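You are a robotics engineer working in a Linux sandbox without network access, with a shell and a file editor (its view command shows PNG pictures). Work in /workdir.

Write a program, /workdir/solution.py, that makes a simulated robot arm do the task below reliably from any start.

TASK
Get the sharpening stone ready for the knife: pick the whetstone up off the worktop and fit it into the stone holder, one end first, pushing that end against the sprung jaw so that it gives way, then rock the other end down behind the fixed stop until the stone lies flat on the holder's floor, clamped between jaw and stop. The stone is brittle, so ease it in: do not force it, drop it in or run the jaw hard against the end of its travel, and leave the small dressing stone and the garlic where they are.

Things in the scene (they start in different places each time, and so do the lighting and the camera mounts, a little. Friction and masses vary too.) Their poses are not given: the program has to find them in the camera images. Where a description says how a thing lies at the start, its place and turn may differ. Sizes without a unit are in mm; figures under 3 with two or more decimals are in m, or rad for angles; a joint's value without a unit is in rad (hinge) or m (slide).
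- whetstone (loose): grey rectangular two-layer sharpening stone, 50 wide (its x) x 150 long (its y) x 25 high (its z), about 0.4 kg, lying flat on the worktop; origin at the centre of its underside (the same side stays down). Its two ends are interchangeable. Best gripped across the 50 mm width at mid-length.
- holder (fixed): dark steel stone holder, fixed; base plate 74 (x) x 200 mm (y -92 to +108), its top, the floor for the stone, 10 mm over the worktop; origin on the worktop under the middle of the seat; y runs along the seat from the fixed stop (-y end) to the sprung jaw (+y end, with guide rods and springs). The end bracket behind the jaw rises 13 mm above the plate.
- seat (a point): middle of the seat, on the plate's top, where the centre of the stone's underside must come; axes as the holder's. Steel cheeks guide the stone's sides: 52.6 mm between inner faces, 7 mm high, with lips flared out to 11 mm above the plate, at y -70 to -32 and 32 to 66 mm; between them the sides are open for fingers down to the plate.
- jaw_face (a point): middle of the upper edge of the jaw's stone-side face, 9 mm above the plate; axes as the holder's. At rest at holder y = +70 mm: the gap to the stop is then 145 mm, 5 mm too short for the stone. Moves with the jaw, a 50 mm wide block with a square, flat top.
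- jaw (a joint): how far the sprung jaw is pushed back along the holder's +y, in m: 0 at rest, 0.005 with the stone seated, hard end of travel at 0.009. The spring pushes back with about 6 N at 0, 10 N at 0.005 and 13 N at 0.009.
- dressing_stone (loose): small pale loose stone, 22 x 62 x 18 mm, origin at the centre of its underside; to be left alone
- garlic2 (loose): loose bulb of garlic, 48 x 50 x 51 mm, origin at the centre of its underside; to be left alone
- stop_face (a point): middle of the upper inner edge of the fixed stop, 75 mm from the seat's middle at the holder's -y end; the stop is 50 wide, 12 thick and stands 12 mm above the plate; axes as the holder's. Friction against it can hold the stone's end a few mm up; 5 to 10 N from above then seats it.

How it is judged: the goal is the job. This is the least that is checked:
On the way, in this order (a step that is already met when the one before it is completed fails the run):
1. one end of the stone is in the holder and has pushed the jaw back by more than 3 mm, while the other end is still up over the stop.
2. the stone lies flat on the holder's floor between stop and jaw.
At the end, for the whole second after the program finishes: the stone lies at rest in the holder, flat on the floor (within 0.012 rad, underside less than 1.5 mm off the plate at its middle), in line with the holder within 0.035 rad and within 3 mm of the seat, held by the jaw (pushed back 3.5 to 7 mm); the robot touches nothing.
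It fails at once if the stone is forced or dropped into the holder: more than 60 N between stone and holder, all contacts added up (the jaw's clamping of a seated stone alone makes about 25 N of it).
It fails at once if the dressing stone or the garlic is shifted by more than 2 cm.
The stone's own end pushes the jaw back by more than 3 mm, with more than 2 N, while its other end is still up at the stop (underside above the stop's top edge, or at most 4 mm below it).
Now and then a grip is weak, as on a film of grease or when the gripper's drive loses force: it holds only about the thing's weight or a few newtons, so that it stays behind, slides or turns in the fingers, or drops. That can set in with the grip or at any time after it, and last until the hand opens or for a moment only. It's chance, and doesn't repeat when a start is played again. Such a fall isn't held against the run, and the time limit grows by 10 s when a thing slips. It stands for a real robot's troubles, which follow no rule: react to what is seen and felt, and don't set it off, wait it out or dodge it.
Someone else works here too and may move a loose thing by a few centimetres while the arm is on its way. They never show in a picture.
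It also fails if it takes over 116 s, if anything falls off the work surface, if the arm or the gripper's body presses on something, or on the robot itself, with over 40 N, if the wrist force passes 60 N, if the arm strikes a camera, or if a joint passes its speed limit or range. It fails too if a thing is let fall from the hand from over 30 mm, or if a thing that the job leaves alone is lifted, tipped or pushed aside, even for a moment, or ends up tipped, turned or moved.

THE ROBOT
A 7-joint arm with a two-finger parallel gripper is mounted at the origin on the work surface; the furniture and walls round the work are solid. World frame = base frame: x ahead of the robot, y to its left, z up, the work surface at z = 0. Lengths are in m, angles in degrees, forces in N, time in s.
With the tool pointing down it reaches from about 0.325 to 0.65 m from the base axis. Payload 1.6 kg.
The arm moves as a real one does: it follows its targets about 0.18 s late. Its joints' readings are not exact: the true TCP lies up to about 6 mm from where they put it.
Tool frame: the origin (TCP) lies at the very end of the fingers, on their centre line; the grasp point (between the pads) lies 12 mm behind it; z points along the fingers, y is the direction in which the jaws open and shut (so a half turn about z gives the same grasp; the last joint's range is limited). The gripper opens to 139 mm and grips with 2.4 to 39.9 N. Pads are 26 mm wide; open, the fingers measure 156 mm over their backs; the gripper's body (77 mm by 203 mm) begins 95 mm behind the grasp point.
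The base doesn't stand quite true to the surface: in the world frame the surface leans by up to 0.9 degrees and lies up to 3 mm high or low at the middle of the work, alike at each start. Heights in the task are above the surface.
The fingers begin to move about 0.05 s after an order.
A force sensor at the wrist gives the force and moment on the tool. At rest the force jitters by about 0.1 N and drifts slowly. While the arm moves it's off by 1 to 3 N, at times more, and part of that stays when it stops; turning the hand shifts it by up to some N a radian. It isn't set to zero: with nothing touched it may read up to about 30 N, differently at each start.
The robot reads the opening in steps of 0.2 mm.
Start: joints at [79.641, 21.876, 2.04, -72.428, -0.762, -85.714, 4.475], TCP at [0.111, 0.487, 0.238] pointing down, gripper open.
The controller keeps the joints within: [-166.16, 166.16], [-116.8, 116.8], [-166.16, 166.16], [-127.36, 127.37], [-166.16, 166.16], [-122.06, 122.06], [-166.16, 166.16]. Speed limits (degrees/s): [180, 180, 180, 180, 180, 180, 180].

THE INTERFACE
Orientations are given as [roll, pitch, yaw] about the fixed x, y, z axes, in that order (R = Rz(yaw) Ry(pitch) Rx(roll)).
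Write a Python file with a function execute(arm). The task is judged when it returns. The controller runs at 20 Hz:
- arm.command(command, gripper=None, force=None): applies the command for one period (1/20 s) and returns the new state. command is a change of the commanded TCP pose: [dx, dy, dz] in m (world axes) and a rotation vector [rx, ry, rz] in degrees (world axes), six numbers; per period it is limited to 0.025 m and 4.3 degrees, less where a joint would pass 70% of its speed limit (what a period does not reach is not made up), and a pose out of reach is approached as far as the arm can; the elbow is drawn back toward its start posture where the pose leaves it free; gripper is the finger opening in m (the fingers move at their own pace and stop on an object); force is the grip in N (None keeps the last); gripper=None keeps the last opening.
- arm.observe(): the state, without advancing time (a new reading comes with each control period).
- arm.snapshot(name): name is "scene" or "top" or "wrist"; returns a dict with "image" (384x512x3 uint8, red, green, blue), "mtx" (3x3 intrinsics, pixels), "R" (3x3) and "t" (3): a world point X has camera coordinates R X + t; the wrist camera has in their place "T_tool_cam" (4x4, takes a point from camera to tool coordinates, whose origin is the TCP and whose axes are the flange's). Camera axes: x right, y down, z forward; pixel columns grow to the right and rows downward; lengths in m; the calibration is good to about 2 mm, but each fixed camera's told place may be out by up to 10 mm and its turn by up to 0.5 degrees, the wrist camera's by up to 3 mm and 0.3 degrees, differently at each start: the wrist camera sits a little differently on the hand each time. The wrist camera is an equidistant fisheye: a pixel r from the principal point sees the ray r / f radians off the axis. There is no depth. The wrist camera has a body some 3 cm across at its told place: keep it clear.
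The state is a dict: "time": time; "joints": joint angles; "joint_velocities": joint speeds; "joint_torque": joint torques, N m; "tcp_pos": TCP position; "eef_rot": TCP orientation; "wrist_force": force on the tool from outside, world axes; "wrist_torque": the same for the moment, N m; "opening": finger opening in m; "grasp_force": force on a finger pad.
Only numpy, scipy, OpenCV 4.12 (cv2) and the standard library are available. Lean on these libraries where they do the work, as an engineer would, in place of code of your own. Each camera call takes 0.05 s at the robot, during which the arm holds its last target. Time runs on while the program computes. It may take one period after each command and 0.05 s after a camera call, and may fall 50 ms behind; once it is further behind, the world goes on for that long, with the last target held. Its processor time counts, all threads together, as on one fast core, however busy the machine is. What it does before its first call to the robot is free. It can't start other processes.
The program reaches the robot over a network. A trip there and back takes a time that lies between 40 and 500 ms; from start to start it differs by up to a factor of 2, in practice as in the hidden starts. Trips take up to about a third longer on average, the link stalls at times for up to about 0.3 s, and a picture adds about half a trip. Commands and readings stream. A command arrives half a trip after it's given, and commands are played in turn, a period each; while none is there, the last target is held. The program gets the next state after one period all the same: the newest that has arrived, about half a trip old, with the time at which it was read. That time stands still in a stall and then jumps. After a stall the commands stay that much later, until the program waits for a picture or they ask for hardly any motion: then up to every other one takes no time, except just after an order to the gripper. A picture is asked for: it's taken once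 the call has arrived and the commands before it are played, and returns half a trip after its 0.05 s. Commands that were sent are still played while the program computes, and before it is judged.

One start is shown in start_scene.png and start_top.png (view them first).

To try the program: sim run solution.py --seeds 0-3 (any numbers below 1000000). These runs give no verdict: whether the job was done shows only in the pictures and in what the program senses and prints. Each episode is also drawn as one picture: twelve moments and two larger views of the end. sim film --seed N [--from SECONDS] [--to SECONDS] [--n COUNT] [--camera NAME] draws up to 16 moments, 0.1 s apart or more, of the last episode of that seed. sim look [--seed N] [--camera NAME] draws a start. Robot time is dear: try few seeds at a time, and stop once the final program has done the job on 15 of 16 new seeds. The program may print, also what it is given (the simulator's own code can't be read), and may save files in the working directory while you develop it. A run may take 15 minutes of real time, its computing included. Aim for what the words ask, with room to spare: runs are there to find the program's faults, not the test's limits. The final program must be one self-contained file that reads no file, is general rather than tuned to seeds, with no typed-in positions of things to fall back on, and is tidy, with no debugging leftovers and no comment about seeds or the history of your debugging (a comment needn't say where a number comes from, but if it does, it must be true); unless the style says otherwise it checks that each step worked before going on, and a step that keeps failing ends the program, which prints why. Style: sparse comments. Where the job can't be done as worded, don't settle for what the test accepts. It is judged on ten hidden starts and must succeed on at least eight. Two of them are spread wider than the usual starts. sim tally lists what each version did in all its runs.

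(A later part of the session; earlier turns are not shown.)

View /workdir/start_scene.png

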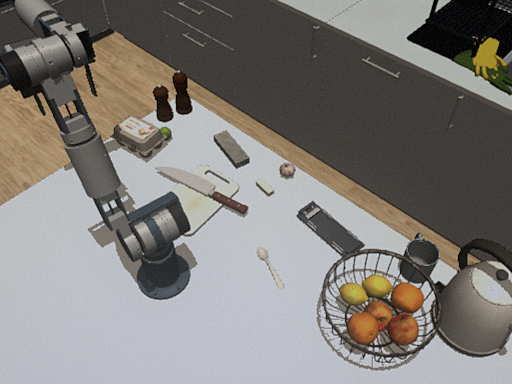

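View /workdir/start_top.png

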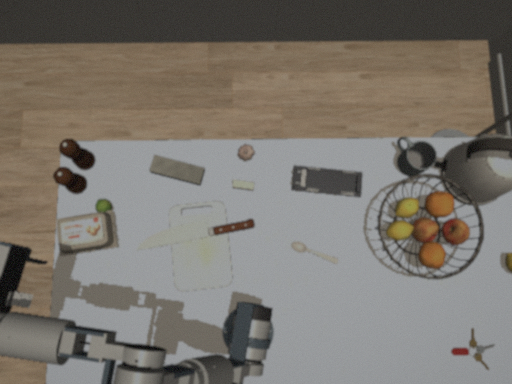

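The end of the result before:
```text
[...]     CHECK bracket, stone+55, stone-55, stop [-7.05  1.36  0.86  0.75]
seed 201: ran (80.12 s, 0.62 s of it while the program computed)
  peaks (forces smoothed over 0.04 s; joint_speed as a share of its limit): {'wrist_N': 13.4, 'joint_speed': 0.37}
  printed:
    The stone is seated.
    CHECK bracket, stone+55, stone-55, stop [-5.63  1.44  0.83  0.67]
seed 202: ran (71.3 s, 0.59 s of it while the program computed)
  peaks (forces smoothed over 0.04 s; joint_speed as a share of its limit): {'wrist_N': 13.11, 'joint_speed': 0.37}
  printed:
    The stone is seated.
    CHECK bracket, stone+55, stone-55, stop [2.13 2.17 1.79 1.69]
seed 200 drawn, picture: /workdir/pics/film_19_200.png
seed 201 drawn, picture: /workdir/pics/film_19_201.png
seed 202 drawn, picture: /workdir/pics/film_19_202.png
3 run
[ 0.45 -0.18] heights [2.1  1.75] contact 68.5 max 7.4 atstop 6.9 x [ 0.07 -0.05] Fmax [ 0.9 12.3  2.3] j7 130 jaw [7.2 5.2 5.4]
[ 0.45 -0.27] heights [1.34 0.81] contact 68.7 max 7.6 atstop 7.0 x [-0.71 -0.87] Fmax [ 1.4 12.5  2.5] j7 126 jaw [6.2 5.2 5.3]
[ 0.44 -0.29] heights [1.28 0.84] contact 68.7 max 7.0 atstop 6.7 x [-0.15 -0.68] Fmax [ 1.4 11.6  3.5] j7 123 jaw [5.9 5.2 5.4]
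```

```bash
cd /workdir; md5sum solution.py; sim run solution.py --seeds 1000-1003; sim run solution.py --seeds 1004-1007
```

```text
346ec3e0330780960900b71f066469cb  solution.py
seed 1000: ran (53.05 s, 0.5 s of it while the program computed)
  peaks (forces smoothed over 0.04 s; joint_speed as a share of its limit): {'wrist_N': 12.86, 'joint_speed': 0.28}; upsets: ['whetstone was moved 30 mm at 9.0 s']
  printed:
    The stone is seated.
seed 1001: ran (53.48 s, 0.76 s of it while the program computed)
  peaks (forces smoothed over 0.04 s; joint_speed as a share of its limit): {'wrist_N': 13.55, 'joint_speed': 0.31}; upsets: ['whetstone was moved 31 mm at 10.8 s']
  printed:
    The stone is seated.
seed 1002: ran (55.8 s, 0.37 s of it while the program computed)
  peaks (forces smoothed over 0.04 s; joint_speed as a share of its limit): {'wrist_N': 13.9, 'joint_speed': 0.23}
  printed:
    The stone is seated.
seed 1003: ran (62.15 s, 1.12 s of it while the program computed)
  peaks (forces smoothed over 0.04 s; joint_speed as a share of its limit): {'wrist_N': 14.5, 'joint_speed': 0.37}; upsets: ['whetstone was moved 34 mm at 10.8 s']
  printed:
    The stone is seated.
seed 1000 drawn, picture: /workdir/pics/film_23_1000.png
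seed 1001 drawn, picture: /workdir/pics/film_23_1001.png
seed 1002 drawn, picture: /workdir/pics/film_23_1002.png
seed 1003 drawn, picture: /workdir/pics/film_23_1003.png
4 run
seed 1004: ran (60.79 s, 0.57 s of it while the program computed)
  peaks (forces smoothed over 0.04 s; joint_speed as a share of its limit): {'wrist_N': 13.84, 'joint_speed': 0.37}; upsets: ['whetstone was moved 32 mm at 11.5 s']
  printed:
    The stone is seated.
seed 1005: ran (56.67 s, 0.44 s of it while the program computed)
  peaks (forces smoothed over 0.04 s; joint_speed as a share of its limit): {'wrist_N': 14.94, 'joint_speed': 0.36}
  printed:
    The stone is seated.
seed 1006: ran (54.66 s, 0.5 s of it while the program computed)
  peaks (forces smoothed over 0.04 s; joint_speed as a share of its limit): {'wrist_N': 17.66, 'joint_speed': 0.29}; upsets: ['whetstone was moved 27 mm at 10.1 s']
  printed:
    The stone is seated.
seed 1007: ran (53.61 s, 0.39 s of it while the program computed)
  peaks (forces smoothed over 0.04 s; joint_speed as a share of its limit): {'wrist_N': 16.07, 'joint_speed': 0.24}; upsets: ['whetstone was moved 19 mm at 9.2 s']
  printed:
    The stone is seated.
seed 1004 drawn, picture: /workdir/pics/film_27_1004.png
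seed 1005 drawn, picture: /workdir/pics/film_27_1005.png
seed 1006 drawn, picture: /workdir/pics/film_27_1006.png
seed 1007 drawn, picture: /workdir/pics/film_27_1007.png
4 run
```

```bash
cd /workdir; cat > ends.py <<'E'
import sys,glob,cv2,numpy as np
I=[]
for s in range(int(sys.argv[1]),int(sys.argv[2])+1):
    im=cv2.imread(sorted(glob.glob(f'pics/film_*_{s}.png'))[-1])
    a=cv2.resize(im[740:1010,200:400],None,fx=2,fy=2,interpolation=cv2.INTER_CUBIC); cv2.putText(a,str(s),(5,25),0,.8,(0,0,255),2)
    I.append(np.vstack([np.hstack([a[:, :],np.zeros((540,50,3),np.uint8)]),im[800:980,670:1120]]))
cv2.imwrite('m.png',np.vstack([np.hstack(I[i:i+4]) for i in range(0,len(I),4)]))
E
python3 ends.py 1000 1007
```

View /workdir/m.png

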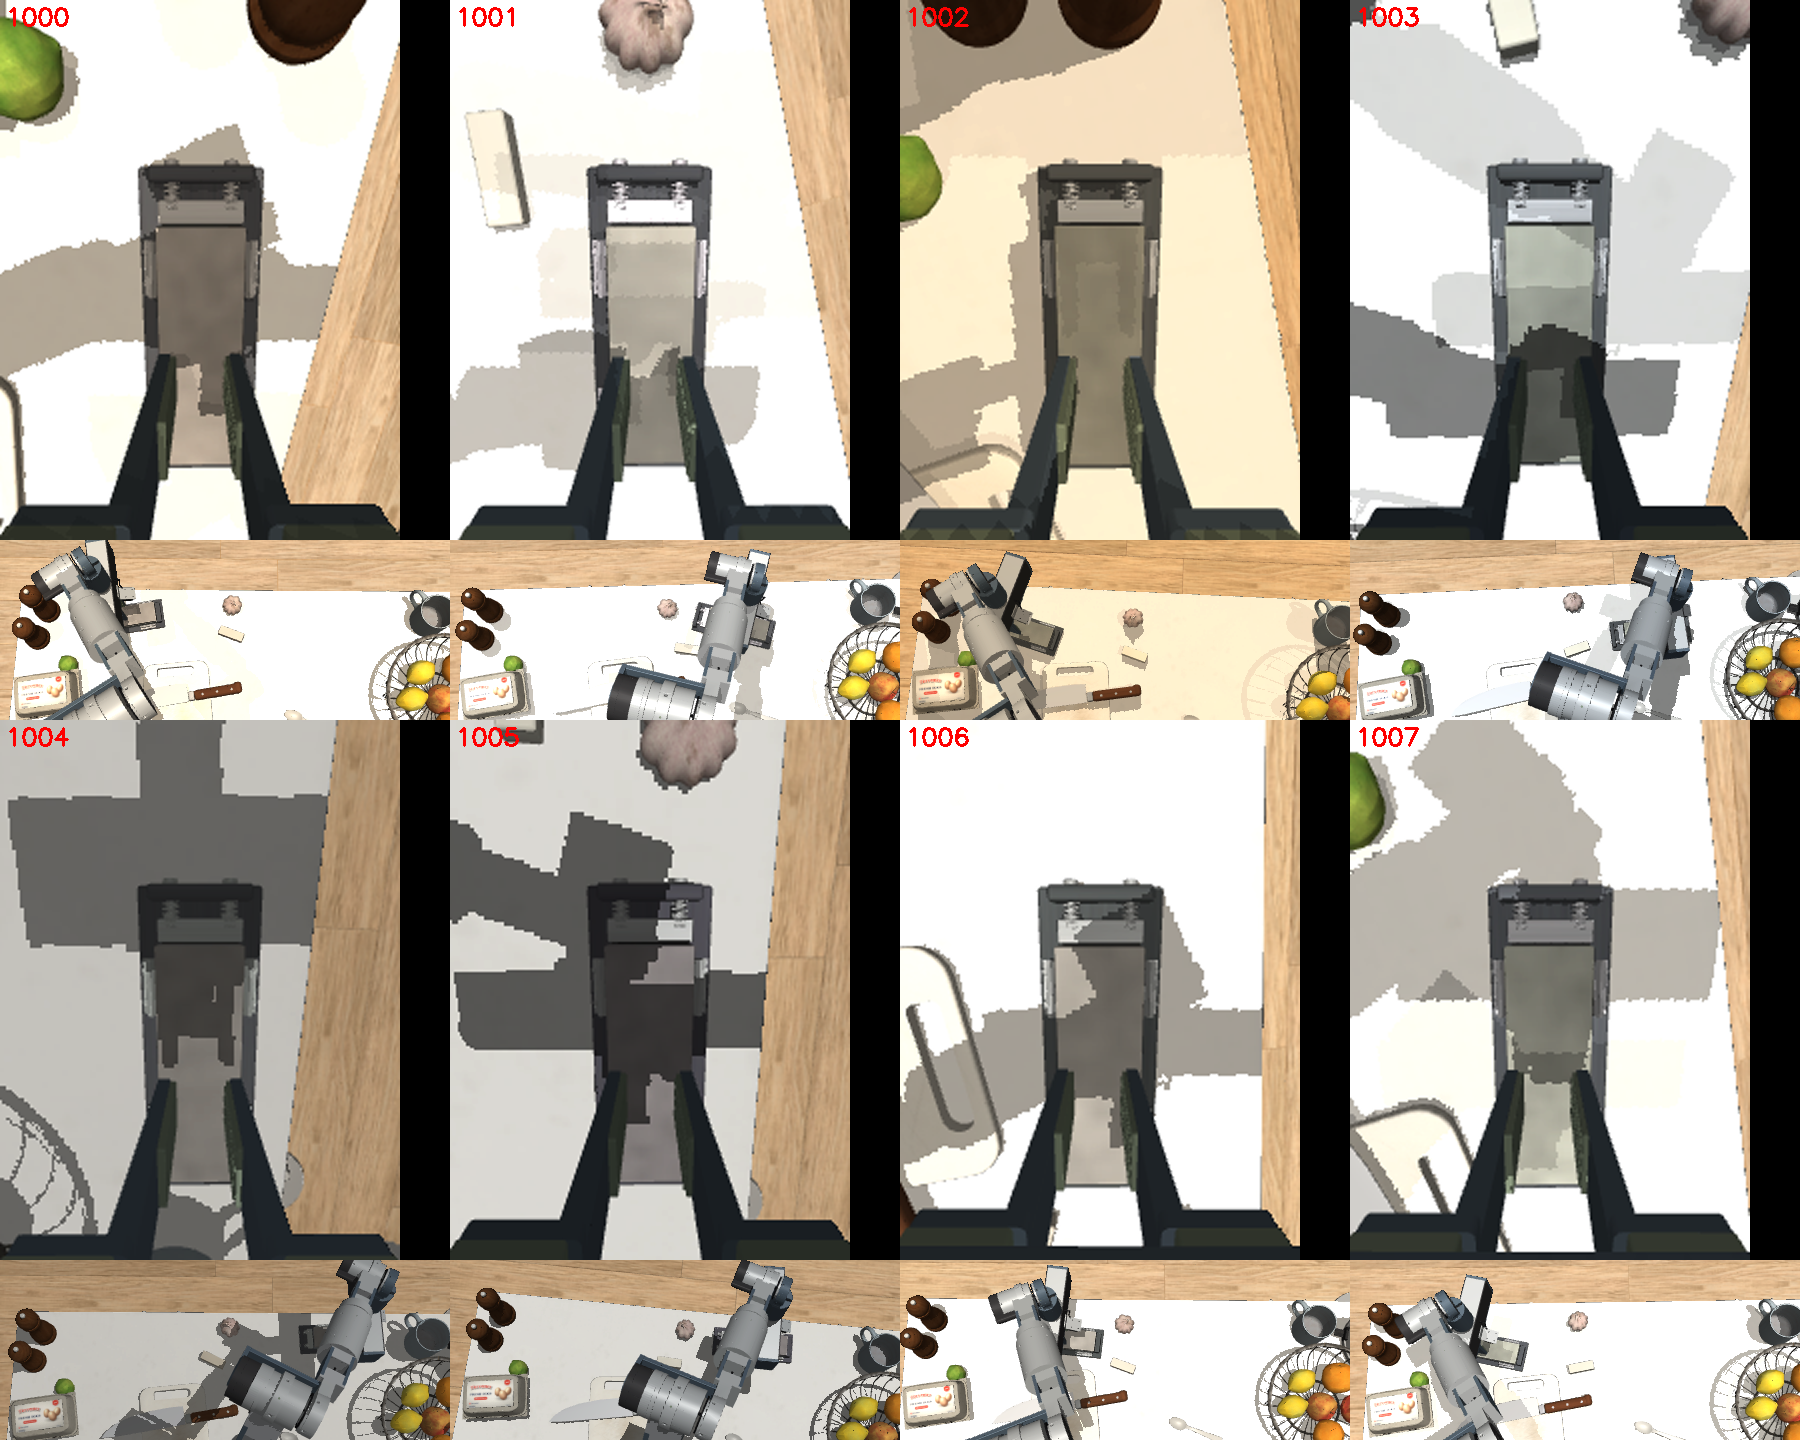

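```bash
cd /workdir; sim run solution.py --seeds 1008-1011; sim run solution.py --seeds 1012-1015; python3 ends.py 1008 1015
```

View /workdir/m.png

```text
seed 1008: ran (53.49 s, 0.81 s of it while the program computed)
  peaks (forces smoothed over 0.04 s; joint_speed as a share of its limit): {'wrist_N': 14.71, 'joint_speed': 0.23}; upsets: ['whetstone was moved 19 mm at 9.2 s']
  printed:
    The stone is seated.
seed 1009: ran (56.09 s, 0.52 s of it while the program computed)
  peaks (forces smoothed over 0.04 s; joint_speed as a share of its limit): {'wrist_N': 14.59, 'joint_speed': 0.51}; upsets: ['whetstone was moved 32 mm at 11.8 s']
  printed:
    The stone is seated.
seed 1010: ran (54.62 s, 0.49 s of it while the program computed)
  peaks (forces smoothed over 0.04 s; joint_speed as a share of its limit): {'wrist_N': 15.39, 'joint_speed': 0.29}
  printed:
    The stone is seated.
seed 1011: ran (60.78 s, 0.54 s of it while the program computed)
  peaks (forces smoothed over 0.04 s; joint_speed as a share of its limit): {'wrist_N': 12.92, 'joint_speed': 0.33}; upsets: ['whetstone was moved 32 mm at 11.2 s']
  printed:
    The stone is seated.
seed 1008 drawn, picture: /workdir/pics/film_31_1008.png
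seed 1009 drawn, picture: /workdir/pics/film_31_1009.png
seed 1010 drawn, picture: /workdir/pics/film_31_1010.png
seed 1011 drawn, picture: /workdir/pics/film_31_1011.png
4 run
seed 1012: ran (61.18 s, 0.54 s of it while the program computed)
  peaks (forces smoothed over 0.04 s; joint_speed as a share of its limit): {'wrist_N': 13.4, 'joint_speed': 0.5}
  printed:
    The stone is seated.
seed 1013: ran (53.57 s, 0.67 s of it while the program computed)
  peaks (forces smoothed over 0.04 s; joint_speed as a share of its limit): {'wrist_N': 13.43, 'joint_speed': 0.34}; upsets: ['whetstone was moved 30 mm at 10.1 s']
  printed:
    The stone is seated.
seed 1014: ran (55.05 s, 0.52 s of it while the program computed)
  peaks (forces smoothed over 0.04 s; joint_speed as a share of its limit): {'wrist_N': 16.14, 'joint_speed': 0.3}
  printed:
    The stone is seated.
seed 1015: ran (54.83 s, 0.65 s of it while the program computed)
  peaks (forces smoothed over 0.04 s; joint_speed as a share of its limit): {'wrist_N': 15.57, 'joint_speed': 0.3}; upsets: ['whetstone was moved 29 mm at 10.3 s']
  printed:
    The stone is seated.
seed 1012 drawn, picture: /workdir/pics/film_35_1012.png
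seed 1013 drawn, picture: /workdir/pics/film_35_1013.png
seed 1014 drawn, picture: /workdir/pics/film_35_1014.png
seed 1015 drawn, picture: /workdir/pics/film_35_1015.png
4 run
```

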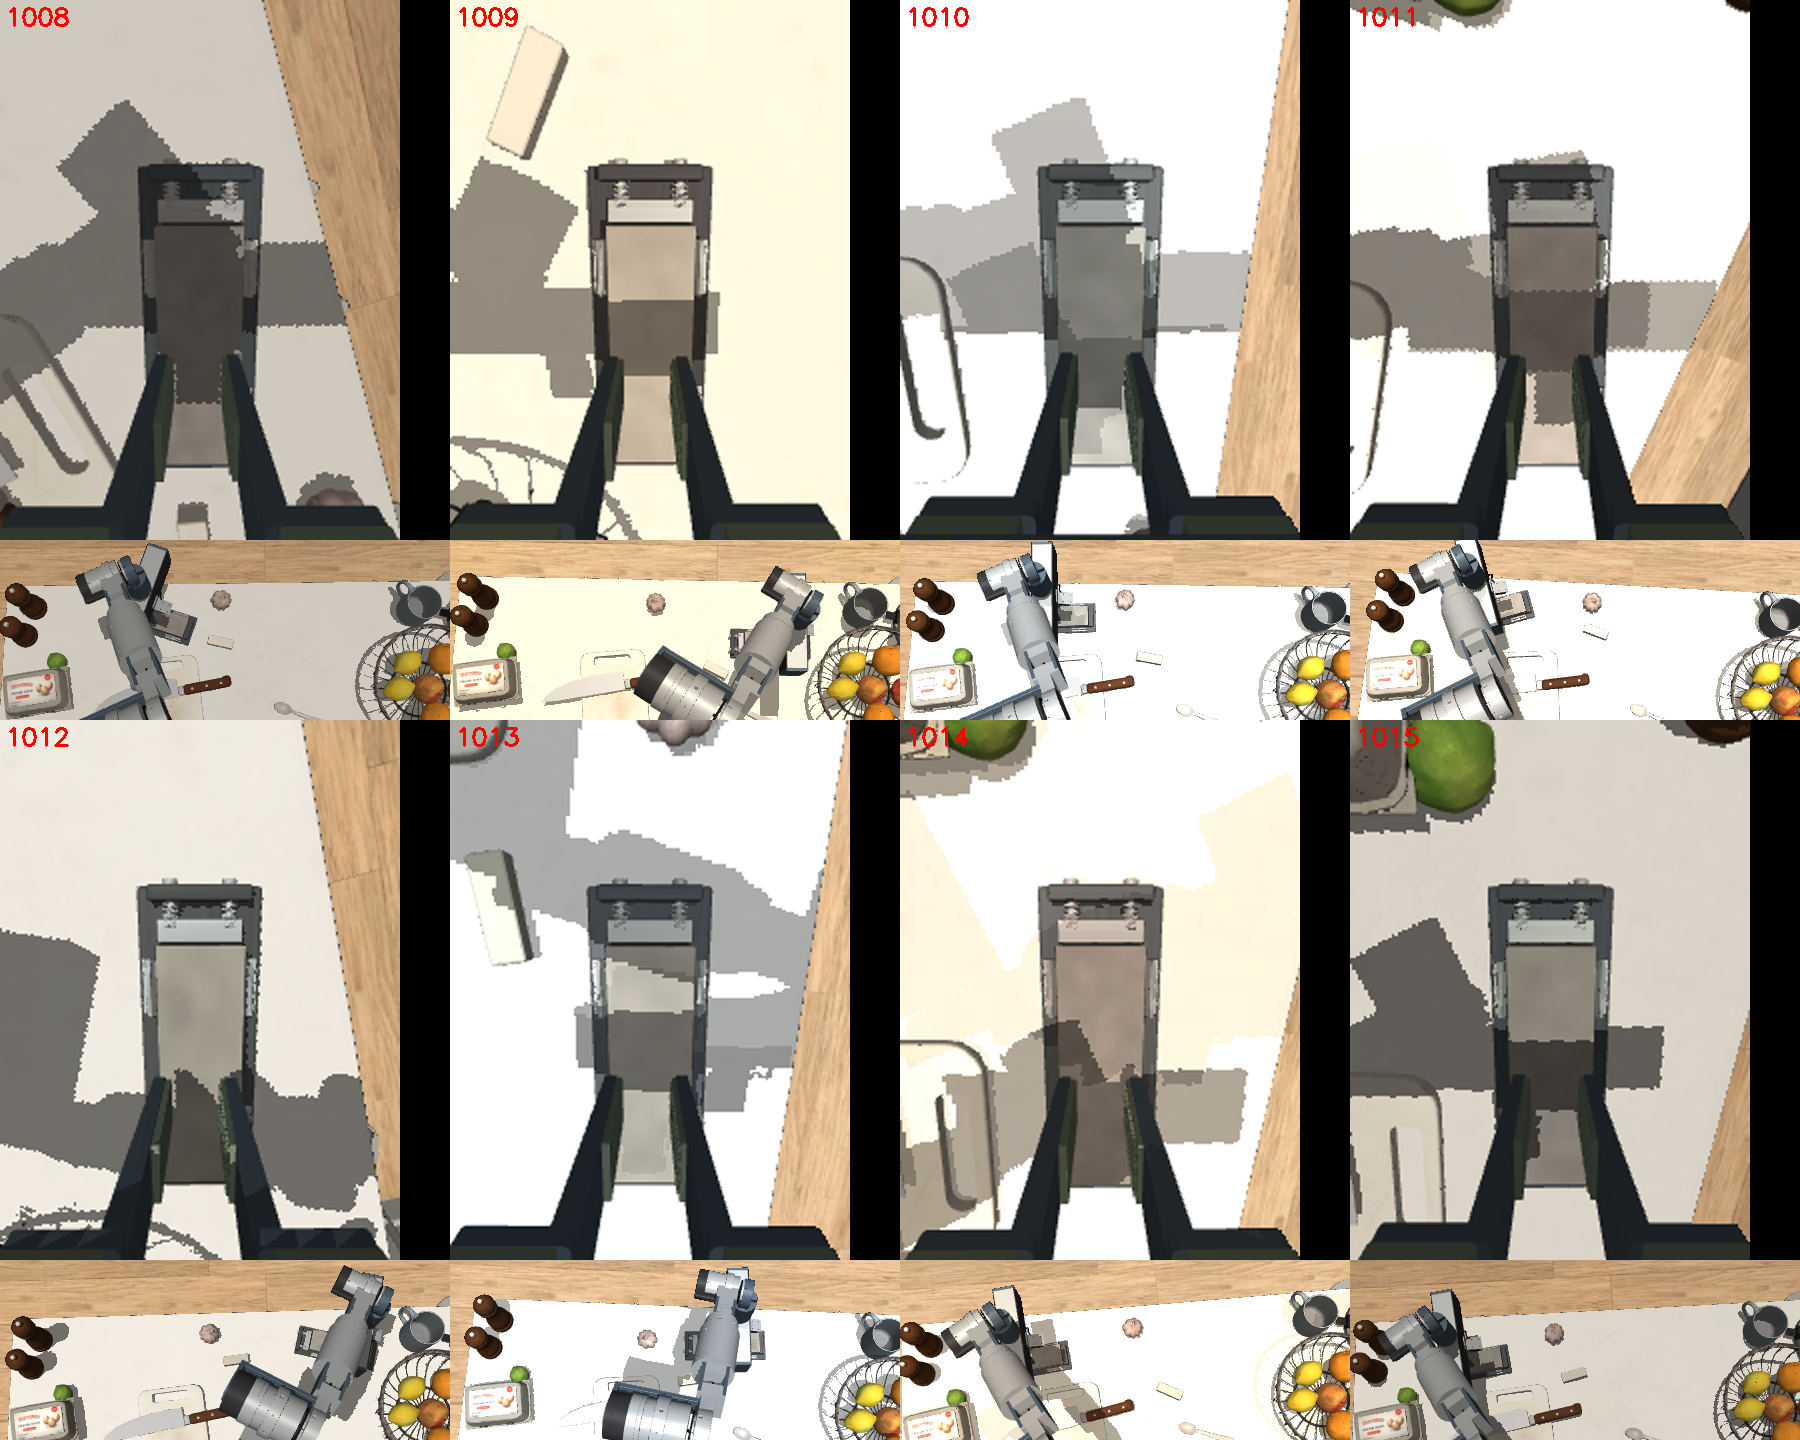

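```bash
cd /workdir; python3 - <<'E'
import glob,cv2,numpy as np
I=[]
for s in range(1000,1016):
    im=cv2.imread(sorted(glob.glob(f'pics/film_*_{s}.png'))[-1])
    a,b=im[60:160,100:220],im[510:610,1000:1120]
    I.append(cv2.resize(np.hstack([a,cv2.addWeighted(a,.5,b,.5,0)]),None,fx=2,fy=2,interpolation=cv2.INTER_CUBIC))
cv2.imwrite('m.png',np.vstack([np.hstack(I[i:i+4]) for i in range(0,16,4)]))
E
sim tally; md5sum solution.py
```

View /workdir/m.png

```text
versions 1-1: 1 runs
version 2, p1.py: 3 runs, on seeds 0,15,25; peak wrist force 1 N, highest fall 0 mm, largest shift of a thing to be left alone 0 mm
version 3, dev.py: 1 runs, on seeds 0; peak wrist force 13 N, highest fall 0 mm, largest shift of a thing to be left alone 0 mm
version 4, dev.py: 1 runs, on seeds 1; peak wrist force 16 N, highest fall 0 mm, largest shift of a thing to be left alone 0 mm
version 5, dev.py: 4 runs, on seeds 2-5; peak wrist force 15 N, highest fall 0 mm, largest shift of a thing to be left alone 0 mm
version 6, dev.py: 1 runs, on seeds 25; peak wrist force 13 N, highest fall 0 mm, largest shift of a thing to be left alone 0 mm
version 7, dev.py: 1 runs, on seeds 23; peak wrist force 55 N, highest fall 9 mm, largest shift of a thing to be left alone 40 mm
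version 8, dev.py: 1 runs, on seeds 11; peak wrist force 12 N, highest fall 0 mm, largest shift of a thing to be left alone 0 mm
version 9, dev.py: 1 runs, on seeds 52; peak wrist force 14 N, highest fall 0 mm, largest shift of a thing to be left alone 0 mm
version 10, dev.py: 1 runs, on seeds 68; peak wrist force 12 N, highest fall 0 mm, largest shift of a thing to be left alone 0 mm
version 11, dev.py: 1 runs, on seeds 70; peak wrist force 15 N, highest fall 45 mm, largest shift of a thing to be left alone 0 mm
version 12, dev.py: 3 runs, on seeds 200-202; peak wrist force 14 N, highest fall 0 mm, largest shift of a thing to be left alone 0 mm
version 13, solution.py as it stands: 16 runs, on seeds 1000-1015; peak wrist force 18 N, highest fall 0 mm, largest shift of a thing to be left alone 0 mm
346ec3e0330780960900b71f066469cb  solution.py
```

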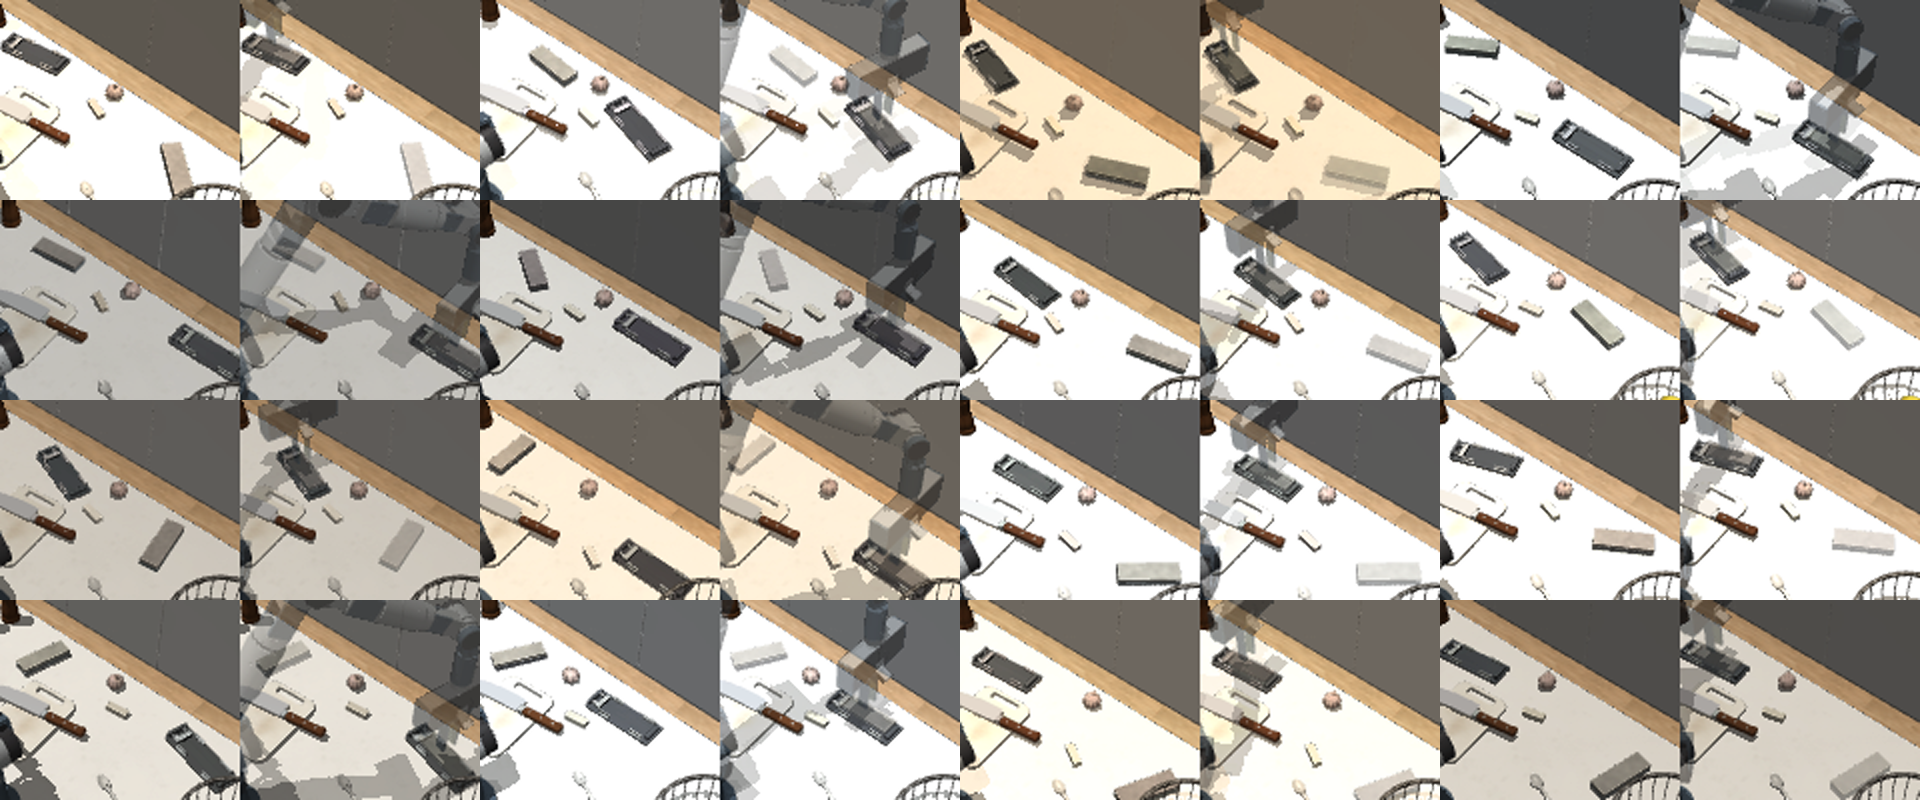

